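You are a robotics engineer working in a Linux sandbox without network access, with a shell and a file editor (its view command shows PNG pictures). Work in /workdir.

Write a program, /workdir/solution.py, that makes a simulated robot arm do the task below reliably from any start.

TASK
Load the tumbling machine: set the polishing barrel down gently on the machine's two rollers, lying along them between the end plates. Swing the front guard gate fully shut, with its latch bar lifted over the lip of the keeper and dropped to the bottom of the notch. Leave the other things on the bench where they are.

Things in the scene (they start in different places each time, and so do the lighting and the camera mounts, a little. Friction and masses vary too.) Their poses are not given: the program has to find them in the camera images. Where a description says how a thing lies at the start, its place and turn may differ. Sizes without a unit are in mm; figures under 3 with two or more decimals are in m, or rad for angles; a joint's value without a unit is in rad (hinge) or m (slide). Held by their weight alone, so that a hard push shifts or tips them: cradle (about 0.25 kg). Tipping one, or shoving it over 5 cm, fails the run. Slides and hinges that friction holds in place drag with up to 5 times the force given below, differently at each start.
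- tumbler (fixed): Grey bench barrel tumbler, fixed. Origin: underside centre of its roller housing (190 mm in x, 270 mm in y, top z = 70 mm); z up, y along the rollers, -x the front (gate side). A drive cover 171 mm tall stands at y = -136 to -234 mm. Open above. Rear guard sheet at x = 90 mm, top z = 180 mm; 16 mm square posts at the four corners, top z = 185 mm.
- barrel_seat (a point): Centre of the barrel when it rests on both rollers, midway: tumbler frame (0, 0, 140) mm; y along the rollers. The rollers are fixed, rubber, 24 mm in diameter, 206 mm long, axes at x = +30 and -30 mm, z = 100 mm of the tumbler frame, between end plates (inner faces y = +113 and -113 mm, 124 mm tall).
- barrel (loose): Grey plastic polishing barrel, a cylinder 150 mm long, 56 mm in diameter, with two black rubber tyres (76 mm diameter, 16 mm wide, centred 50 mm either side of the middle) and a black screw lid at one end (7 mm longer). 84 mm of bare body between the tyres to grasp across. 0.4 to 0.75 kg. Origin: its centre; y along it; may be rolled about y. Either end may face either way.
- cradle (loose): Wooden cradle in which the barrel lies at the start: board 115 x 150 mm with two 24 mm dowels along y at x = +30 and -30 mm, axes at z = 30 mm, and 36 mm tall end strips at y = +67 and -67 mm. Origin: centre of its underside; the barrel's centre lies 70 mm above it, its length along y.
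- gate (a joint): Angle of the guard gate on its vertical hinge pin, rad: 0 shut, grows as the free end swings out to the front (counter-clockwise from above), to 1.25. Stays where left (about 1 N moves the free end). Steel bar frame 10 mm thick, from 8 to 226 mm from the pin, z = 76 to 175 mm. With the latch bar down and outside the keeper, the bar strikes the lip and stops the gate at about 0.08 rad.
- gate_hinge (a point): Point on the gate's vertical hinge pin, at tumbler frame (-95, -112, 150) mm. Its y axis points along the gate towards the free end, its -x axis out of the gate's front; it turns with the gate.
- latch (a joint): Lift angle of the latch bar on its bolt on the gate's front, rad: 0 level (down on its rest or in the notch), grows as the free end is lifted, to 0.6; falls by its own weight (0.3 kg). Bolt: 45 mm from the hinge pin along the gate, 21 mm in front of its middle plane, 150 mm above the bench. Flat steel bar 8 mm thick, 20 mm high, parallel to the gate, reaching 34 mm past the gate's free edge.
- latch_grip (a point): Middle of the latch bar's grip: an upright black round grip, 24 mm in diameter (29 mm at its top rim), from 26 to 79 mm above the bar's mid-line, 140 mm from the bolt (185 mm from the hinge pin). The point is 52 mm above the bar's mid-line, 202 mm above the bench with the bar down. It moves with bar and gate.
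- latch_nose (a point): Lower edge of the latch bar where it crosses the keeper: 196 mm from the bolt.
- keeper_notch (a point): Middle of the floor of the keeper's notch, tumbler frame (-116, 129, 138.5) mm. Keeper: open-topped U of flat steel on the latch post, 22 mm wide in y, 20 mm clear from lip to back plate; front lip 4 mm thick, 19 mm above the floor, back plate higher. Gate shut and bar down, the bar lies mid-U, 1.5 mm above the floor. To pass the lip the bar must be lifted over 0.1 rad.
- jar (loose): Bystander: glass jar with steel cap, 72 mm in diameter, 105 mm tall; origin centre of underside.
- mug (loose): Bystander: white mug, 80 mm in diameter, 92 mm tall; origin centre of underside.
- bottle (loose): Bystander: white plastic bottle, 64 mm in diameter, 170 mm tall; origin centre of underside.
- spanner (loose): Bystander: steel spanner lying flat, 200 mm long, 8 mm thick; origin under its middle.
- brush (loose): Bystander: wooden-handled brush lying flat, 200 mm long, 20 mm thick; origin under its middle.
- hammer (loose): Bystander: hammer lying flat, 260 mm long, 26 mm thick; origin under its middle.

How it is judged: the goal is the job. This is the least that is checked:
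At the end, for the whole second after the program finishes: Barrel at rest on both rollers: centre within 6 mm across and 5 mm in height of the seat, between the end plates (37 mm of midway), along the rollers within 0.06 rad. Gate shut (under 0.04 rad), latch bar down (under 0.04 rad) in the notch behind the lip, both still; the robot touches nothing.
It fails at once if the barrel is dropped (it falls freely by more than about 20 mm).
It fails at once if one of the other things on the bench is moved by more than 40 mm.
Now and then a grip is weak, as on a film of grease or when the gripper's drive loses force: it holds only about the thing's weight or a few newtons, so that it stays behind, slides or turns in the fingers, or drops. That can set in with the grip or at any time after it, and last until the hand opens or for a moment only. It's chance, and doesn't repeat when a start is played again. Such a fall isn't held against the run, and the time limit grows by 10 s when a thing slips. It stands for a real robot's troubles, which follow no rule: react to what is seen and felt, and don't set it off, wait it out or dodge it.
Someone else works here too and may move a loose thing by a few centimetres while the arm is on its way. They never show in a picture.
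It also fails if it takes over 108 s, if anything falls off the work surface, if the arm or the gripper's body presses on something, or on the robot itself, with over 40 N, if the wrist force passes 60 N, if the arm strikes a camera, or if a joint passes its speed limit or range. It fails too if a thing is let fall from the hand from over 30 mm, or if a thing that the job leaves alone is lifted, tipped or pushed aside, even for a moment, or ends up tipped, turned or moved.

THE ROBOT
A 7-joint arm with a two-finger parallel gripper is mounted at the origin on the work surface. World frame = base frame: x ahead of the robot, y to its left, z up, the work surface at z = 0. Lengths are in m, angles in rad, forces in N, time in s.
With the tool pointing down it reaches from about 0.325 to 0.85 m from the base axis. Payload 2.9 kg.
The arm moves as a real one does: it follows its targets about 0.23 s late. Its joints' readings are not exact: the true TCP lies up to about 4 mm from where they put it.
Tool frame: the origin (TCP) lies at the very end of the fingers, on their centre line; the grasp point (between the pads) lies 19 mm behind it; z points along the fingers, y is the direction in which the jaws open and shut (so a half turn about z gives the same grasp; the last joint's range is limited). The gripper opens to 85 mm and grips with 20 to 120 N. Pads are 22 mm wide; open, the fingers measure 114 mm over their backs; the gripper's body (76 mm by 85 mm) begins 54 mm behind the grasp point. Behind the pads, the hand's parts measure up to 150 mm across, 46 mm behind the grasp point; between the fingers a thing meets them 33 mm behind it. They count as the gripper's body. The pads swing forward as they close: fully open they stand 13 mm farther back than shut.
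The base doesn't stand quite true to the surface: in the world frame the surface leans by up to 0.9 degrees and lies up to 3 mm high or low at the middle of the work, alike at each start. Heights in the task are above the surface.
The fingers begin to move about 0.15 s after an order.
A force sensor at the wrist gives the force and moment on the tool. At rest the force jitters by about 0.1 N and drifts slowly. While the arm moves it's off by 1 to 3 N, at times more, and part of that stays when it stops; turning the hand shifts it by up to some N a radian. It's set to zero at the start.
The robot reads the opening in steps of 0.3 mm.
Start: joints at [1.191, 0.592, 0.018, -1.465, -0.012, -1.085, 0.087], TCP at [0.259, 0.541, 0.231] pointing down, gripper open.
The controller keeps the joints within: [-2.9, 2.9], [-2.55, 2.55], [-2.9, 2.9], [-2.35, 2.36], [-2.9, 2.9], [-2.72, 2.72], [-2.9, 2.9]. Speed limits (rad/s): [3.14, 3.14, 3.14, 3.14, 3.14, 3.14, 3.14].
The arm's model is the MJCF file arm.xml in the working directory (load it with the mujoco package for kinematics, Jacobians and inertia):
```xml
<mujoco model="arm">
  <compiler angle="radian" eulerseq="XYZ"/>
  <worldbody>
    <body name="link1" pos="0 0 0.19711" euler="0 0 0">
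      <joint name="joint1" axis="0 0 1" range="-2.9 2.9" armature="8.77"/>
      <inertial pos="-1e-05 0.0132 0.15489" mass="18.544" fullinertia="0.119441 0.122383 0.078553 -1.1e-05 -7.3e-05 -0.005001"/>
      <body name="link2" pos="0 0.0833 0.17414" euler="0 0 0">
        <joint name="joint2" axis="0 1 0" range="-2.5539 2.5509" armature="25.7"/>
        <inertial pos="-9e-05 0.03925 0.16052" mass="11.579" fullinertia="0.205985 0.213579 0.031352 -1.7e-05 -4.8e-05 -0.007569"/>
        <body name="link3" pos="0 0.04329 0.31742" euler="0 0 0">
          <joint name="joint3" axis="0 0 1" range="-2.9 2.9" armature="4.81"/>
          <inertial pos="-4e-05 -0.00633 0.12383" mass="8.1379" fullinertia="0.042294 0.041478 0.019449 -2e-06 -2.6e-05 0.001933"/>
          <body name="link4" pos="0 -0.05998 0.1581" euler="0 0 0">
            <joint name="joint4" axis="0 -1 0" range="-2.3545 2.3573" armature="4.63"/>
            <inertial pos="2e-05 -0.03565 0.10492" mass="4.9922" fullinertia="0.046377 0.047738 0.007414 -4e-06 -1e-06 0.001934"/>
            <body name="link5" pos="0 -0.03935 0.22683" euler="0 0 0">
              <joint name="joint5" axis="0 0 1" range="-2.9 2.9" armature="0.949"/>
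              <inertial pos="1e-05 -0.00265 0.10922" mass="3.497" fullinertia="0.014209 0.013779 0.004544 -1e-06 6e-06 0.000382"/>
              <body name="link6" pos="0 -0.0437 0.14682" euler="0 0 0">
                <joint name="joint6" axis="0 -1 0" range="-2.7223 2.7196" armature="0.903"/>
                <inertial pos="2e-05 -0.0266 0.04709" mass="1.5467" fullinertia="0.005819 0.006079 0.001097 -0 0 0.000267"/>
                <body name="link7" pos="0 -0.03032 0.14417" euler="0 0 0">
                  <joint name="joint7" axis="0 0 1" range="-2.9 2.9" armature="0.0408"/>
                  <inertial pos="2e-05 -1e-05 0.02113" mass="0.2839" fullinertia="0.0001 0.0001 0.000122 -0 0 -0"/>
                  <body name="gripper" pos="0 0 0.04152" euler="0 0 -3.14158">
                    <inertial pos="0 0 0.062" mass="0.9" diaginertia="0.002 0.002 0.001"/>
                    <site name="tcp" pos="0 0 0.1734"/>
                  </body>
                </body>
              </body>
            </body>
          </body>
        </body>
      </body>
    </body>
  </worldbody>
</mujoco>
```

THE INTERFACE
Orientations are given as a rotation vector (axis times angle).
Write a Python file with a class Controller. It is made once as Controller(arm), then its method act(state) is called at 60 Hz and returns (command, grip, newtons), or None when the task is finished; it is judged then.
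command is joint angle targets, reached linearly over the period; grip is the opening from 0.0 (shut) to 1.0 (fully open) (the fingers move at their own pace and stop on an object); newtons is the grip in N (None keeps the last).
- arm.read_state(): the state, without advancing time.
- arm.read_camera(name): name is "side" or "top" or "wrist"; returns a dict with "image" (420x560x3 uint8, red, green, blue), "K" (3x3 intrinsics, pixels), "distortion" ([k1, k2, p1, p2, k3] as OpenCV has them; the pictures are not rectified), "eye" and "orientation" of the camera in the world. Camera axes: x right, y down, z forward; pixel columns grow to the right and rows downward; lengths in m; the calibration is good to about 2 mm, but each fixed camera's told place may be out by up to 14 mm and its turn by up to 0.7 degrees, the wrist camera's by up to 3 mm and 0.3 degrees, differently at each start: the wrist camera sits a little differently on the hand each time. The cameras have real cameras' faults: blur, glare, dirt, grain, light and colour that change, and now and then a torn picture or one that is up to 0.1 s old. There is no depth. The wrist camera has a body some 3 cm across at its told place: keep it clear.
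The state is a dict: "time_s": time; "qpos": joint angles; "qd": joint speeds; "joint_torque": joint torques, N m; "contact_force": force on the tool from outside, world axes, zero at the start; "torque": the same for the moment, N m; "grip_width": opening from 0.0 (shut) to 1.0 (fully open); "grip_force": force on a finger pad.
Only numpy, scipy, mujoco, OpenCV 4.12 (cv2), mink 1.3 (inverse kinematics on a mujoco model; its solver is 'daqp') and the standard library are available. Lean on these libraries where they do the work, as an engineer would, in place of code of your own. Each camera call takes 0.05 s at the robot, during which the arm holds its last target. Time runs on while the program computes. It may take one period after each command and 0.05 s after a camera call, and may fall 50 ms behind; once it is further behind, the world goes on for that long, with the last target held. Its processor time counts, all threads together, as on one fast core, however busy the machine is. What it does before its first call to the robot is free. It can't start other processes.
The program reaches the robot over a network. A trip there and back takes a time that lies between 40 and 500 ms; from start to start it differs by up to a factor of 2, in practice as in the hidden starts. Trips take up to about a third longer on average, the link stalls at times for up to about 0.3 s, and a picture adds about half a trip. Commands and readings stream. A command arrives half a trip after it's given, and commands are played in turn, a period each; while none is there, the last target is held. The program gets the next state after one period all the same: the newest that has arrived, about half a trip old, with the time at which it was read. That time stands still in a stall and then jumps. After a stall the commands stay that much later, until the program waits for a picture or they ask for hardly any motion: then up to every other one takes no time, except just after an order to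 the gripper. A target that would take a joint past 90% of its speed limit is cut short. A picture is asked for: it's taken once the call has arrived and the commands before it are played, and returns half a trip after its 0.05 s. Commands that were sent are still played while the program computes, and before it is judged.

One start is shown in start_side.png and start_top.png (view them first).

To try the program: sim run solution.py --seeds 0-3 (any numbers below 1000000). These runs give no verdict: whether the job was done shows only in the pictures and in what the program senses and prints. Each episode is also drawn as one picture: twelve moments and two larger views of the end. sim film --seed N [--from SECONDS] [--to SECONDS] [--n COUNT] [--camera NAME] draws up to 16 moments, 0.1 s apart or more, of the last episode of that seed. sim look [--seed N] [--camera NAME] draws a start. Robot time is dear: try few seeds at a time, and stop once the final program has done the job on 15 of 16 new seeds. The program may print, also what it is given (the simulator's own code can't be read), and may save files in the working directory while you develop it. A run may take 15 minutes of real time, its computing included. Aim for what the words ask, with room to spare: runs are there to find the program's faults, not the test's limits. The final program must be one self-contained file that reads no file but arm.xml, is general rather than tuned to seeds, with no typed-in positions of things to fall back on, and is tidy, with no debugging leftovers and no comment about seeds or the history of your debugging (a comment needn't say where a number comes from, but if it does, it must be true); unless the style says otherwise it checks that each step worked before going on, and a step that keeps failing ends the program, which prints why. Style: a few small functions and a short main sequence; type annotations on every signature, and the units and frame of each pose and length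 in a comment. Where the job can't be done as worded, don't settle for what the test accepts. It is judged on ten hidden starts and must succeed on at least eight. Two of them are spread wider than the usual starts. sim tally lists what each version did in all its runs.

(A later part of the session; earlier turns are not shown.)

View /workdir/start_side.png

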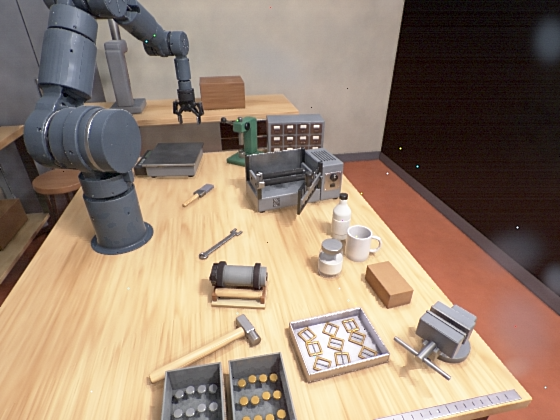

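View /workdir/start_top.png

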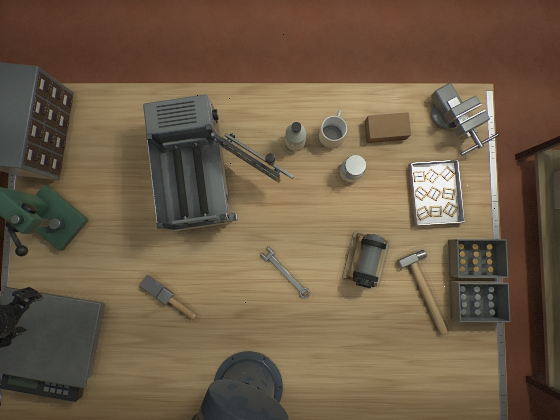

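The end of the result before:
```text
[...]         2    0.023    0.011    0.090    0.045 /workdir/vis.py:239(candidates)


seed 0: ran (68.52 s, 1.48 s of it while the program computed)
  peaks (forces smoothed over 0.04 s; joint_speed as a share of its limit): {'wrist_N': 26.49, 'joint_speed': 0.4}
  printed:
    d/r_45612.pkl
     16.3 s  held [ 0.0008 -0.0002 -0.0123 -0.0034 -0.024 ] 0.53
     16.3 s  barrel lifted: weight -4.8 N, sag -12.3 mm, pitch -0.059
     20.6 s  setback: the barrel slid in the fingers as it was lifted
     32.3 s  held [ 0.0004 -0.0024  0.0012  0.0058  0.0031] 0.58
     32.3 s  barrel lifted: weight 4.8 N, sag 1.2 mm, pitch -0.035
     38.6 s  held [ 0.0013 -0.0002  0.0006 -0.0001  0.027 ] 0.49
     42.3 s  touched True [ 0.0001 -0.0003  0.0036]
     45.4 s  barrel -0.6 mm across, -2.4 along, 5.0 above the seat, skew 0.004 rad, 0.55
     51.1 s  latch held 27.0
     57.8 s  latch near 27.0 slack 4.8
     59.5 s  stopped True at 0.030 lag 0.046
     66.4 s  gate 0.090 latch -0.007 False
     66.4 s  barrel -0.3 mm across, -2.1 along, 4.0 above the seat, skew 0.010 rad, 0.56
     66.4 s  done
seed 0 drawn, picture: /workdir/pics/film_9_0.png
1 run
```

```bash
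cd /workdir; cat > lg.py <<'E'
import sys,pickle,numpy as np
np.set_printoptions(precision=1,suppress=True,linewidth=200)
P,L=pickle.load(open(sys.argv[1],'rb'));a,b,n=float(sys.argv[2]),float(sys.argv[3]),int(sys.argv[4])
for r in L[(L[:,0]>a)&(L[:,0]<b)][::n]: print('%.2f'%r[0],r[1:4],'w%.1f f%.0f'%(r[4],r[5]),r[6:9]*1e3,r[9:12]*1e3,'%.3f %.3f %.1f'%(r[12],r[13],r[14]*1e3))
E
python lg.py d/r_45612.pkl 11 21 12; echo; python lg.py d/r_45612.pkl 27 33 12; echo; python lg.py d/r_45612.pkl 39.5 43 10; echo;  python lg.py d/r_45612.pkl 49 64 10
```

View /workdir/pics/film_9_0.png

```text
11.02 [ 2.9 -2.6  0.1] w84.9 f0 [ 500.1 -391.9  117.8] [ 498.8 -391.9  127.6] 0.883 0.000 0.0
11.19 [ 2.7 -2.5  0.4] w84.9 f0 [ 500.1 -391.9  117.3] [ 498.6 -391.8  126.9] 0.883 0.000 0.0
11.40 [ 2.8 -3.5 -0.3] w84.9 f0 [ 500.  -391.9  113. ] [ 496.3 -393.5  119.2] 0.883 0.000 0.0
11.60 [ 2.8 -2.6 -0.2] w84.9 f0 [ 499.6 -391.9  103.6] [ 499.  -392.3  116.5] 0.883 0.000 0.0
11.80 [ 3.  -2.7  0.2] w84.9 f0 [ 499.2 -391.9   90.3] [ 500.4 -391.8  116.9] 0.883 0.000 0.0
12.01 [ 3.  -3.  -0.4] w84.9 f0 [ 498.7 -391.9   75.8] [ 499.1 -390.8  112.8] 0.883 0.000 0.0
12.21 [ 3.7 -3.3  0.6] w84.9 f0 [ 498.2 -391.9   63.2] [ 502.8 -393.2  104.4] 0.883 0.000 0.0
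12.42 [ 2.3 -1.7 -0.1] w84.9 f0 [ 497.9 -392.    55.1] [ 499.7 -392.1   89.5] 0.883 0.000 0.0
12.62 [ 2.7 -2.2  0.4] w84.9 f0 [ 497.8 -392.    52. ] [ 499.1 -391.8   75.7] 0.883 0.000 0.0
12.79 [ 2.5 -2.3 -0.2] w84.9 f0 [ 497.8 -392.    51.8] [ 498.6 -391.5   64.8] 0.883 0.000 0.0
13.02 [ 3.3 -3.  -0.3] w84.9 f0 [ 497.8 -392.    51.8] [ 498.4 -391.3   55.8] 0.883 0.000 0.0
13.21 [ 3.  -2.7  0. ] w84.9 f0 [ 497.8 -392.    51.8] [ 498.4 -391.3   52.9] 0.883 0.000 0.0
13.42 [ 2.9 -2.6  0. ] w84.9 f0 [ 497.8 -392.    51.8] [ 498.5 -391.4   52.3] 0.883 0.000 0.0
13.62 [ 2.8 -2.5 -0.1] w84.9 f0 [ 497.8 -392.    51.8] [ 498.4 -391.3   52.1] 0.883 0.000 0.0
13.80 [ 2.8 -2.7  0. ] w84.9 f0 [ 497.8 -392.    51.8] [ 498.4 -391.3   51.9] 0.883 0.000 0.0
13.97 [ 2.5 -2.6  0.5] w64.8 f0 [ 497.8 -392.    51.8] [ 498.  -391.7   51.9] 0.883 0.000 0.0
14.21 [ 2.4 -1.   6.9] w54.7 f43 [ 497.8 -392.    51.8] [ 497.9 -392.    52.2] 0.883 0.000 0.0
14.42 [ 3.6 -2.  -0.4] w55.3 f16 [ 497.8 -392.    52.2] [ 497.8 -392.    51.9] 0.883 0.000 0.0
14.62 [ 3.6 -2.  -0.1] w55.3 f16 [ 497.8 -392.    58.1] [ 497.8 -392.    51.9] 0.883 0.000 0.0
14.79 [ 3.5 -2.1 -0.2] w55.3 f16 [ 497.8 -392.    66.8] [ 497.8 -392.    51.9] 0.883 0.000 0.0
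15.01 [ 3.5 -2.  -0.2] w55.3 f16 [ 497.8 -392.    69.8] [ 497.8 -392.    51.9] 0.883 0.000 0.0
15.21 [ 3.9 -5.1 -2. ] w55.3 f16 [ 497.8 -392.    69.8] [ 497.2 -391.8   52.4] 0.883 0.000 0.0
15.42 [ 2.8 -3.4  0. ] w55.3 f11 [ 497.8 -392.    69.8] [ 495.7 -391.2   63.9] 0.883 0.000 0.0
15.59 [ 3.2 -2.7  3.6] w54.0 f16 [ 497.8 -392.    69.8] [ 495.8 -391.2   68.5] 0.883 0.000 0.0
15.81 [2.1 0.7 5. ] w53.7 f16 [ 497.8 -392.    69.8] [ 496.6 -391.3   69.4] 0.883 0.000 0.0
16.00 [2.2 1.3 5. ] w53.7 f16 [ 497.8 -392.    69.8] [ 496.7 -391.3   69.4] 0.883 0.000 0.0
16.21 [2.1 1.3 5. ] w53.7 f16 [ 497.8 -392.    69.8] [ 496.7 -391.3   69.4] 0.883 0.000 0.0
17.02 [2.1 1.3 5.1] w53.7 f16 [ 497.8 -392.    69.6] [ 496.7 -391.3   69.4] 0.883 0.000 0.0
17.21 [2.2 1.4 5. ] w53.7 f16 [ 497.8 -392.    66. ] [ 496.7 -391.3   69.4] 0.883 0.000 0.0
17.43 [2.1 1.3 5. ] w53.7 f16 [ 497.8 -392.    61.1] [ 496.7 -391.3   69.4] 0.883 0.000 0.0
17.60 [2.1 1.3 5. ] w53.7 f16 [ 497.8 -392.    59.8] [ 496.7 -391.3   69.4] 0.883 0.000 0.0
17.83 [2.  1.4 5. ] w53.7 f16 [ 497.8 -392.    59.8] [ 496.7 -391.3   69.4] 0.883 0.000 0.0
18.01 [2.1 1.3 5.1] w53.7 f16 [ 497.8 -392.    59.8] [ 496.7 -391.3   69.4] 0.883 0.000 0.0
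18.23 [2.4 1.6 7.9] w53.7 f17 [ 497.8 -392.    59.8] [ 497.6 -391.9   69.2] 0.883 0.000 0.0
18.43 [2.8 1.4 7.5] w53.7 f19 [ 497.8 -392.    59.8] [ 497.7 -391.9   68.7] 0.883 0.000 0.0
18.62 [3.2 0.7 5.7] w54.0 f16 [ 497.8 -392.    59.8] [ 497.6 -391.9   68.5] 0.883 0.000 0.0
18.81 [3.3 0.7 5.8] w54.0 f16 [ 497.8 -392.    59.8] [ 497.6 -391.9   68.5] 0.883 0.000 0.0
19.02 [3.2 0.6 5.7] w54.0 f16 [ 497.8 -392.    59.8] [ 497.6 -391.9   68.5] 0.883 0.000 0.0
19.23 [3.2 0.7 5.8] w54.0 f16 [ 497.8 -392.    59.8] [ 497.6 -391.9   68.5] 0.883 0.000 0.0
19.43 [3.2 0.7 5.7] w54.0 f16 [ 497.8 -392.    58.9] [ 497.6 -391.9   68.5] 0.883 0.000 0.0
19.59 [3.2 0.7 5.6] w54.0 f16 [ 497.8 -392.    57.7] [ 497.6 -391.9   68.5] 0.883 0.000 0.0
19.81 [3.3 0.7 5.6] w54.0 f16 [ 497.8 -392.    56.5] [ 497.6 -391.9   68.5] 0.883 0.000 0.0
20.02 [2.7 1.7 5.8] w54.4 f17 [ 497.8 -392.    55.3] [ 497.7 -391.9   67.7] 0.883 0.000 0.0
20.20 [2.4 1.9 4.7] w54.7 f16 [ 497.8 -392.    54.1] [ 497.9 -391.9   66.1] 0.883 0.000 0.0
20.43 [ 2.9 -1.1  1.6] w55.0 f16 [ 497.8 -392.    52.9] [ 498.9 -392.8   59.4] 0.883 0.000 0.0
20.62 [ 2.9 -1.4  1.4] w55.0 f16 [ 497.8 -392.    51.8] [ 498.8 -392.8   56.2] 0.883 0.000 0.0
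20.81 [ 2.5 -0.4  1.6] w55.3 f16 [ 497.8 -392.    51.8] [ 499.1 -392.8   55.1] 0.883 0.000 0.0

27.12 [ 2.4 -1.3 -0.5] w84.9 f0 [ 500.6 -394.6  115.7] [ 497.2 -393.7  121.8] 0.883 0.000 0.0
27.29 [ 3.3 -2.6 -0.7] w84.9 f0 [ 500.3 -394.6  108.9] [ 497.9 -395.7  117.5] 0.883 0.000 0.0
27.52 [ 3.2 -2.4  0.1] w84.9 f0 [ 499.9 -394.6   97.3] [ 500.6 -394.5  117.7] 0.883 0.000 0.0
27.72 [ 2.8 -2.4 -0.2] w84.9 f0 [ 499.3 -394.6   83. ] [ 501.  -394.2  117. ] 0.883 0.000 0.0
27.92 [ 3.3 -3.  -0.1] w84.9 f0 [ 498.8 -394.6   69. ] [ 499.6 -393.4  113.1] 0.883 0.000 0.0
28.12 [ 3.5 -2.7  0.5] w84.9 f0 [ 498.4 -394.6   58.5] [ 502.9 -396.2  105. ] 0.883 0.000 0.0
28.31 [ 2.8 -2.2 -0.1] w84.9 f0 [ 498.2 -394.6   53. ] [ 500.3 -394.7   90.7] 0.883 0.000 0.0
28.42 [ 2.1 -2.8  0.5] w84.9 f0 [ 498.1 -394.6   51.8] [ 499.7 -394.6   82.8] 0.883 0.000 0.0
28.73 [ 2.7 -2.3  0. ] w84.9 f0 [ 498.1 -394.6   51.8] [ 499.  -394.    63.1] 0.883 0.000 0.0
28.90 [ 2.8 -2.7 -0.2] w84.9 f0 [ 498.1 -394.6   51.8] [ 498.7 -393.7   56.4] 0.883 0.000 0.0
29.12 [ 3.3 -2.6  0. ] w84.9 f0 [ 498.1 -394.6   51.8] [ 499.  -394.    53.6] 0.883 0.000 0.0
29.30 [ 2.8 -2.6 -0.1] w84.9 f0 [ 498.1 -394.6   51.8] [ 498.8 -393.9   52.3] 0.883 0.000 0.0
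29.53 [ 2.9 -2.5 -0.2] w84.9 f0 [ 498.1 -394.6   51.8] [ 498.8 -393.9   52.1] 0.883 0.000 0.0
29.73 [ 2.9 -2.7 -0.1] w84.9 f0 [ 498.1 -394.6   51.8] [ 498.  -394.9   52. ] 0.883 0.000 0.0
29.91 [ 3.1 -2.5 -0.3] w67.0 f0 [ 498.1 -394.6   51.8] [ 497.9 -394.9   51.9] 0.883 0.000 0.0
30.12 [ 3.1 -0.7  5. ] w54.7 f43 [ 498.1 -394.6   51.8] [ 498.2 -394.8   52.2] 0.883 0.000 0.0
30.30 [3.6 0.  5.8] w54.7 f43 [ 498.1 -394.6   52.1] [ 498.2 -394.8   52.2] 0.883 0.000 0.0
30.52 [ 3.4 -0.1  5.8] w54.7 f43 [ 498.1 -394.6   57.4] [ 498.2 -394.8   52.2] 0.883 0.000 0.0
30.73 [ 3.6 -0.   5.9] w54.7 f43 [ 498.1 -394.6   66.2] [ 498.2 -394.8   52.2] 0.883 0.000 0.0
30.91 [3.5 0.  5.9] w54.7 f43 [ 498.1 -394.6   69.8] [ 498.2 -394.8   52.2] 0.883 0.000 0.0
31.12 [ 3.6 -0.1  5.7] w54.7 f43 [ 498.1 -394.6   69.8] [ 498.2 -394.8   52.2] 0.883 0.000 0.0
31.31 [ 3.1 -1.9 -5.6] w54.7 f43 [ 498.1 -394.6   69.8] [ 494.9 -393.    57.8] 0.883 0.000 0.0
31.52 [ 2.7 -2.7 -4.3] w54.7 f43 [ 498.1 -394.6   69.8] [ 495.8 -393.7   67.1] 0.883 0.000 0.0
31.71 [ 2.6 -2.6 -5.1] w54.7 f43 [ 498.1 -394.6   69.8] [ 496.5 -394.2   68.5] 0.883 0.000 0.0
31.82 [ 3.1 -2.5 -4.8] w54.7 f43 [ 498.1 -394.6   69.8] [ 497.3 -394.6   68.9] 0.883 0.000 0.0
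32.11 [ 2.8 -2.5 -5.1] w54.7 f43 [ 498.1 -394.6   69.8] [ 497.5 -394.8   69.2] 0.883 0.000 0.0
32.27 [ 2.9 -2.7 -4.9] w54.7 f43 [ 498.1 -394.6   69.8] [ 498.  -395.2   70.4] 0.883 0.000 0.0

39.51 [ 3.  -3.3 -4.7] w54.7 f43 [611.5 167.  167.8] [611.7 167.3 176.4] 0.883 0.000 0.0
39.66 [ 3.1 -3.3 -4.6] w54.7 f43 [611.1 167.1 156.3] [611.7 167.4 176.4] 0.883 0.000 0.0
39.83 [ 2.9 -3.5 -4.6] w54.7 f43 [610.6 167.2 143.4] [611.5 167.3 176. ] 0.883 0.000 0.0
39.97 [ 2.9 -3.3 -4.5] w54.7 f43 [610.2 167.3 133. ] [612.2 167.5 173.2] 0.883 0.000 0.0
40.18 [ 3.3 -3.4 -4.5] w54.7 f43 [610.  167.3 127.8] [611.3 168.  161.9] 0.883 0.000 0.0
40.33 [ 3.2 -3.1 -5.2] w54.7 f43 [610.  167.3 126.9] [610.4 169.1 151.3] 0.883 0.000 0.0
40.51 [ 3.5 -3.9 -5. ] w54.7 f43 [610.  167.3 126.9] [609.4 170.3 138.4] 0.883 0.000 0.0
40.69 [ 3.3 -4.2 -4.8] w54.7 f43 [610.  167.3 126.9] [609.4 169.5 130.2] 0.883 0.000 0.0
40.85 [ 2.8 -3.4 -4.9] w54.7 f43 [610.  167.3 126.9] [609.8 168.4 127.8] 0.883 0.000 0.0
41.01 [ 2.9 -3.3 -4.8] w54.7 f43 [610.  167.3 126.2] [610.1 168.  127.5] 0.883 0.000 0.0
41.18 [ 2.9 -3.4 -4.8] w54.7 f43 [610.  167.3 125.2] [610.1 167.9 127.2] 0.883 0.000 0.0
41.35 [ 3.  -3.4 -4.9] w54.7 f43 [610.  167.3 124.2] [610.  167.8 126.9] 0.883 0.000 0.0
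41.50 [ 2.8 -3.2 -5. ] w54.7 f43 [610.  167.3 123.2] [610.  167.4 126.7] 0.883 0.000 0.0
41.68 [ 2.8 -3.1 -4.9] w54.7 f43 [610.  167.3 122.2] [610.  167.1 125.8] 0.883 0.000 0.0
41.84 [ 2.8 -3.5 -4.9] w54.7 f43 [610.  167.3 121.2] [610.  167.  124.9] 0.883 0.000 0.0
42.02 [ 3.1 -3.5 -4.6] w54.7 f43 [610.  167.3 120.2] [610.1 166.9 123.8] 0.883 0.000 0.0
42.19 [ 1.2 -2.6  2.6] w54.7 f44 [610.  167.2 121. ] [610.2 167.  123.4] 0.883 0.000 0.0
42.35 [-0.5 -1.3 10.2] w54.7 f45 [610.1 167.  123.5] [610.4 167.3 123.1] 0.883 0.000 0.0
42.49 [-1.9 -0.3 15.2] w54.7 f45 [610.1 167.  123.5] [610.6 167.4 122.9] 0.883 0.000 0.0
42.65 [-2.8  0.5 19. ] w54.7 f45 [610.1 167.  123.5] [610.7 167.6 122.7] 0.883 0.000 0.0
42.83 [ 6.1 -2.8 -0.1] w57.0 f0 [610.1 167.  123.5] [611.  167.5 122.3] 0.883 0.000 0.0

49.02 [ 2.4 -1.2  0.6] w84.9 f0 [569.1 -81.5 184.2] [569.3 -81.4 228.9] 0.885 0.000 0.0
49.21 [1.4 0.3 0.4] w84.9 f0 [569.1 -81.5 179.9] [569.2 -81.3 213.4] 0.885 0.000 0.0
49.38 [ 1.6 -0.9  0.3] w84.9 f0 [569.1 -81.5 179.1] [569.1 -81.3 199.5] 0.885 0.000 0.0
49.53 [ 1.3 -0.8  0.6] w84.9 f0 [569.1 -81.5 179.1] [569.  -81.3 190. ] 0.885 0.000 0.0
49.73 [ 1.6 -0.9  0.4] w84.9 f0 [569.1 -81.5 179.1] [569.1 -81.2 182.5] 0.885 0.000 0.0
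49.89 [ 1.7 -0.6  0.2] w84.9 f0 [569.1 -81.5 179.1] [569.2 -81.2 180.1] 0.885 0.000 0.0
50.05 [ 1.7 -0.5  0.1] w84.9 f0 [569.1 -81.5 179.1] [569.3 -81.3 179.6] 0.885 0.000 0.0
50.18 [ 1.6 -0.7  0.1] w84.9 f0 [569.1 -81.5 179.1] [569.3 -81.3 179.4] 0.885 0.000 0.0
50.38 [ 1.7 -0.7  0.1] w84.9 f0 [569.1 -81.5 179.1] [569.2 -81.2 179.2] 0.885 0.000 0.0
50.55 [ 1.6 -0.5  0.1] w78.4 f0 [569.1 -81.5 179.1] [569.2 -81.2 179.1] 0.885 0.000 0.0
50.70 [ 1.7 -0.6  0.2] w57.6 f0 [569.1 -81.5 179.1] [569.2 -81.2 179.1] 0.885 0.000 0.0
50.89 [ 1.9 -2.2  0.7] w28.0 f5 [569.1 -81.5 179.1] [569.3 -81.3 179.1] 0.885 0.000 0.0
51.05 [ 1.4 -0.5  1.7] w27.0 f28 [569.1 -81.5 179.1] [569.2 -81.3 179.3] 0.885 0.000 0.0
51.22 [ 1.4 -1.   2.1] w27.0 f28 [569.1 -81.5 179.2] [569.2 -81.3 179.2] 0.885 0.000 0.0
51.38 [ 1.2 -0.9  2.1] w27.0 f28 [569.3 -81.3 180.3] [569.2 -81.3 179.2] 0.885 0.008 0.0
51.54 [ 1.3 -0.9  2. ] w27.0 f28 [570.  -80.8 183.5] [569.2 -81.3 179.2] 0.885 0.032 0.0
51.72 [ 1.4 -0.9  2.2] w27.0 f28 [571.2 -79.9 188.8] [569.2 -81.3 179.2] 0.885 0.070 0.0
51.86 [ 1.1 -0.8  2.9] w27.0 f28 [573.  -78.5 195.3] [569.2 -81.3 179.2] 0.885 0.118 0.0
52.06 [4.6 3.6 0.9] w27.0 f28 [575.1 -76.9 201.8] [568.8 -81.7 179.3] 0.885 0.166 -0.0
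52.23 [ 5.   2.8 -4.9] w27.0 f28 [577.  -75.4 206.9] [569.  -81.4 182.7] 0.885 0.205 -0.1
52.35 [ 3.1  0.4 -3.8] w27.0 f28 [578.3 -74.4 210.1] [570.  -80.7 187.1] 0.885 0.230 -0.2
52.54 [ 1.8 -2.3 -1.8] w27.0 f28 [578.8 -74.1 211.3] [571.6 -79.5 193.9] 0.885 0.239 -0.2
52.68 [ 0.  -3.1 -1.4] w27.0 f28 [578.8 -74.  211.4] [572.8 -78.6 198.6] 0.885 0.240 -0.2
52.87 [-1.2 -3.3 -0.2] w27.0 f28 [578.6 -73.8 211.4] [574.4 -77.4 203.8] 0.883 0.240 -0.1
53.06 [-3.3 -5.3  2.4] w27.0 f28 [577.6 -73.  211.5] [577.  -75.6 208.9] 0.875 0.240 -0.0
53.21 [-2.6 -5.6  2. ] w27.0 f28 [575.7 -71.2 211.5] [577.3 -75.4 209.7] 0.860 0.240 0.1
53.39 [-1.8 -5.7  1.1] w27.0 f28 [572.7 -68.2 211.6] [577.4 -75.2 210.1] 0.836 0.240 0.2
53.55 [-1.6 -6.2  1.1] w27.0 f28 [568.7 -63.9 211.6] [577.3 -75.  210.1] 0.803 0.240 0.3
53.73 [-2.7 -6.4  2.1] w27.0 f28 [563.9 -58.1 211.7] [576.8 -74.5 210.3] 0.760 0.240 0.4
53.88 [-4.2 -7.2  3.3] w27.0 f28 [558.4 -51.  211.8] [576.2 -73.7 210.4] 0.708 0.240 0.6
54.03 [-6.5 -8.6  6.7] w27.0 f28 [552.6 -42.6 211.9] [574.  -71.9 210. ] 0.650 0.240 0.8
54.19 [ -8.6 -10.1   7.4] w27.0 f27 [546.8 -33.1 212. ] [568.3 -68.7 207.7] 0.587 0.240 1.1
54.37 [-8.6 -9.4  7.2] w27.0 f27 [541.4 -22.8 212.2] [563.1 -62.2 208. ] 0.521 0.240 1.4
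54.55 [-9.6 -9.9  7.2] w27.0 f27 [536.6 -12.1 212.3] [556.8 -53.8 208.2] 0.454 0.240 1.7
54.70 [-10.5  -8.9   8.5] w27.0 f27 [532.7  -1.4 212.5] [551.6 -46.1 208.3] 0.389 0.240 2.0
54.84 [-10.8  -9.3   7.6] w27.0 f27 [529.6   8.8 212.6] [546.7 -37.8 208.5] 0.329 0.240 2.3
55.03 [-12.1  -7.8   8.4] w27.0 f27 [527.3  18.2 212.7] [540.5 -25.8 208.6] 0.275 0.240 2.6
55.21 [-11.2  -7.5   8.5] w27.0 f27 [525.7  26.3 212.9] [535.7 -14.3 208.8] 0.228 0.240 3.0
55.38 [-11.8  -7.    9.7] w27.0 f27 [524.6  32.9 213. ] [531.7  -2.9 208.9] 0.191 0.240 3.3
55.55 [-12.2  -6.5   8.4] w27.0 f27 [523.9  37.9 213.1] [528.8   7.2 209. ] 0.163 0.240 3.6
55.67 [-12.   -6.2   9.1] w27.0 f27 [523.4  41.2 213.2] [527.3  14.2 209.1] 0.144 0.240 4.0
55.88 [-11.6  -4.7   7.7] w27.0 f27 [523.   43.  213.3] [525.5  23.9 209.2] 0.134 0.240 4.3
56.06 [-9.5 -4.5  7.1] w27.0 f28 [522.7  43.7 213.3] [524.6  30.8 209.2] 0.130 0.240 4.6
56.22 [-8.1 -4.2  4.9] w27.0 f28 [522.5  43.8 213.4] [524.1  35.1 209.3] 0.130 0.240 4.8
56.39 [-5.7 -3.9  3.8] w27.0 f28 [522.5  43.8 213.4] [523.9  38.1 209.4] 0.130 0.240 4.8
56.56 [-3.7 -3.8  2.3] w27.0 f28 [522.5  43.8 213.4] [523.7  39.6 209.4] 0.130 0.240 4.8
56.71 [-2.4 -3.6  1.2] w27.0 f28 [522.5  43.8 213.4] [523.7  40.2 209.5] 0.130 0.240 4.8
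56.88 [ 0.1 -3.4 -0.8] w27.0 f28 [522.5  43.8 213.4] [523.6  40.7 209.5] 0.130 0.240 4.8
57.02 [ 12.7  -2.7 -11.3] w27.0 f29 [522.5  43.8 213.4] [524.4  42.3 211. ] 0.130 0.240 4.8
57.23 [ 18.1  -2.8 -15.8] w27.0 f29 [522.5  43.8 213.4] [525.4  42.7 212.2] 0.130 0.240 4.8
57.38 [ 18.   -3.  -15.8] w27.0 f29 [522.5  43.8 213.4] [525.4  42.7 212.2] 0.130 0.240 4.8
57.54 [ 18.   -3.  -15.7] w27.0 f29 [522.5  43.8 213.4] [525.5  42.7 212.2] 0.130 0.240 4.8
57.70 [ 17.9  -2.8 -15.7] w27.0 f29 [522.5  43.8 213.4] [525.5  42.7 212.2] 0.130 0.240 4.8
57.85 [ 18.   -2.8 -15.8] w27.0 f29 [522.6  44.3 213.4] [525.5  42.7 212.2] 0.127 0.240 4.6
58.03 [ 18.1  -2.8 -15.8] w27.0 f29 [522.9  46.1 213.3] [525.5  42.7 212.2] 0.117 0.240 4.3
58.21 [ 18.   -3.  -15.8] w27.0 f29 [523.3  47.9 213.2] [525.4  42.7 212.2] 0.106 0.240 3.9
58.38 [ 18.   -2.5 -15.6] w27.0 f29 [523.6  49.7 213.1] [525.4  42.7 212.2] 0.096 0.240 3.5
58.54 [ 18.1  -3.1 -15.7] w27.0 f29 [524.   51.5 213. ] [525.3  43.5 212.1] 0.086 0.240 3.1
58.70 [ 18.4  -2.8 -16.1] w27.0 f29 [524.4  53.3 213. ] [525.1  45.3 212. ] 0.075 0.240 2.8
58.88 [ 19.3  -3.1 -16.6] w27.0 f29 [524.8  55.  212.9] [524.9  47.  211.9] 0.065 0.240 2.4
59.03 [ 19.6  -3.3 -16.8] w27.0 f29 [525.2  56.8 212.8] [524.8  48.6 211.8] 0.055 0.240 2.0
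59.22 [ 20.3  -3.4 -17.3] w27.0 f29 [525.6  58.5 212.7] [524.6  50.4 211.6] 0.044 0.240 1.6
59.37 [ 21.1  -3.4 -17.8] w27.0 f29 [526.1  60.3 212.6] [524.4  51.9 211.5] 0.034 0.240 1.3
59.55 [ 21.9  -3.8 -18.7] w27.0 f29 [526.3  57.2 212.5] [524.3  53.7 211.4] 0.051 0.240 0.9
59.72 [ 20.7  -3.6 -17.5] w27.0 f29 [526.5  52.2 212.4] [524.6  55.4 211.7] 0.080 0.240 0.5
59.89 [ 19.2  -4.1 -16.6] w27.0 f29 [526.7  52.2 212. ] [525.   57.2 212. ] 0.080 0.238 0.1
60.05 [ 17.9  -3.2 -15.6] w27.0 f29 [526.5  52.2 210.7] [525.2  57.9 212.2] 0.080 0.228 -0.2
60.21 [ 17.9  -3.2 -15.4] w27.0 f29 [525.7  52.3 208.3] [525.2  57.8 212.2] 0.080 0.210 -0.6
60.38 [ 17.2  -2.3 -15. ] w27.0 f29 [524.5  52.5 204.9] [525.3  57.6 212.3] 0.080 0.184 -1.0
60.55 [ 3.4 -1.5 -2.6] w27.0 f28 [522.8  52.7 200.6] [525.7  57.  212. ] 0.080 0.151 -1.2
60.72 [-2.7 -0.9  1.2] w27.0 f28 [520.9  53.  195.9] [522.9  54.4 207.8] 0.080 0.116 -1.1
60.87 [-2.8 -0.   2.4] w27.0 f28 [519.2  53.3 191.2] [522.6  53.1 206.4] 0.080 0.082 -1.1
61.05 [-4.  -0.4  2.6] w27.0 f28 [517.9  53.5 187.2] [520.9  52.5 202.4] 0.080 0.052 -1.0
61.21 [-3.6 -0.7  1.8] w27.0 f28 [516.9  53.6 184.1] [519.5  52.7 198.4] 0.080 0.030 -0.9
61.37 [-2.4 -0.5  1.3] w27.0 f28 [516.3  53.7 182.3] [518.1  52.9 194.2] 0.080 0.016 -0.9
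61.50 [-1.7 -1.2  1. ] w27.0 f28 [516.1  53.7 181.5] [517.1  53.  190.8] 0.080 0.011 -0.8
61.71 [-1.7 -0.2  0.4] w27.0 f28 [516.   53.7 181.4] [515.9  53.1 186.2] 0.080 0.010 -0.8
61.87 [-1.5 -0.2  0.6] w27.0 f28 [516.   53.7 181.4] [515.3  53.2 183.8] 0.080 0.010 -0.8
62.02 [-1.1 -0.5  0.2] w27.0 f28 [516.   53.7 181.4] [515.   53.3 182.4] 0.080 0.010 -0.8
62.21 [-1.4 -0.2  0.6] w27.0 f28 [516.   53.7 181.4] [514.8  53.3 181.6] 0.080 0.010 -0.8
62.38 [-1.6 -0.1  0.7] w27.0 f28 [516.   53.7 181.4] [514.8  53.3 181.3] 0.080 0.010 -0.8
62.55 [-1.7 -0.   0.6] w27.0 f28 [516.   53.7 181.4] [514.7  53.3 181.3] 0.080 0.010 -0.8
62.72 [-1.7 -0.1  0.6] w27.0 f28 [516.   53.7 181.4] [514.7  53.3 181.2] 0.080 0.010 -0.8
62.87 [-1.8 -0.1  0.7] w27.0 f28 [516.   53.7 181.4] [514.7  53.3 181.2] 0.080 0.010 -0.8
63.04 [-1.8 -0.1  0.7] w27.0 f28 [516.   53.7 181.4] [514.7  53.3 181.2] 0.080 0.010 -0.8
63.21 [-1.8 -0.1  0.7] w27.0 f28 [516.   53.7 181.4] [514.7  53.3 181.2] 0.080 0.010 -0.8
63.38 [-1.7 -0.1  0.7] w27.0 f28 [516.   53.7 181.4] [514.7  53.3 181.2] 0.080 0.010 -0.8
63.55 [-1.8 -0.2  0.5] w27.0 f28 [516.   53.7 181.4] [514.7  53.3 181.2] 0.080 0.010 -0.8
63.73 [-1.8 -0.1  0.6] w27.0 f28 [516.   53.7 181.4] [514.7  53.3 181.2] 0.080 0.010 -0.8
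63.89 [ 3.6 -3.1  0.1] w37.8 f0 [516.   53.7 181.4] [516.   52.7 181.7] 0.080 0.010 -0.8
```

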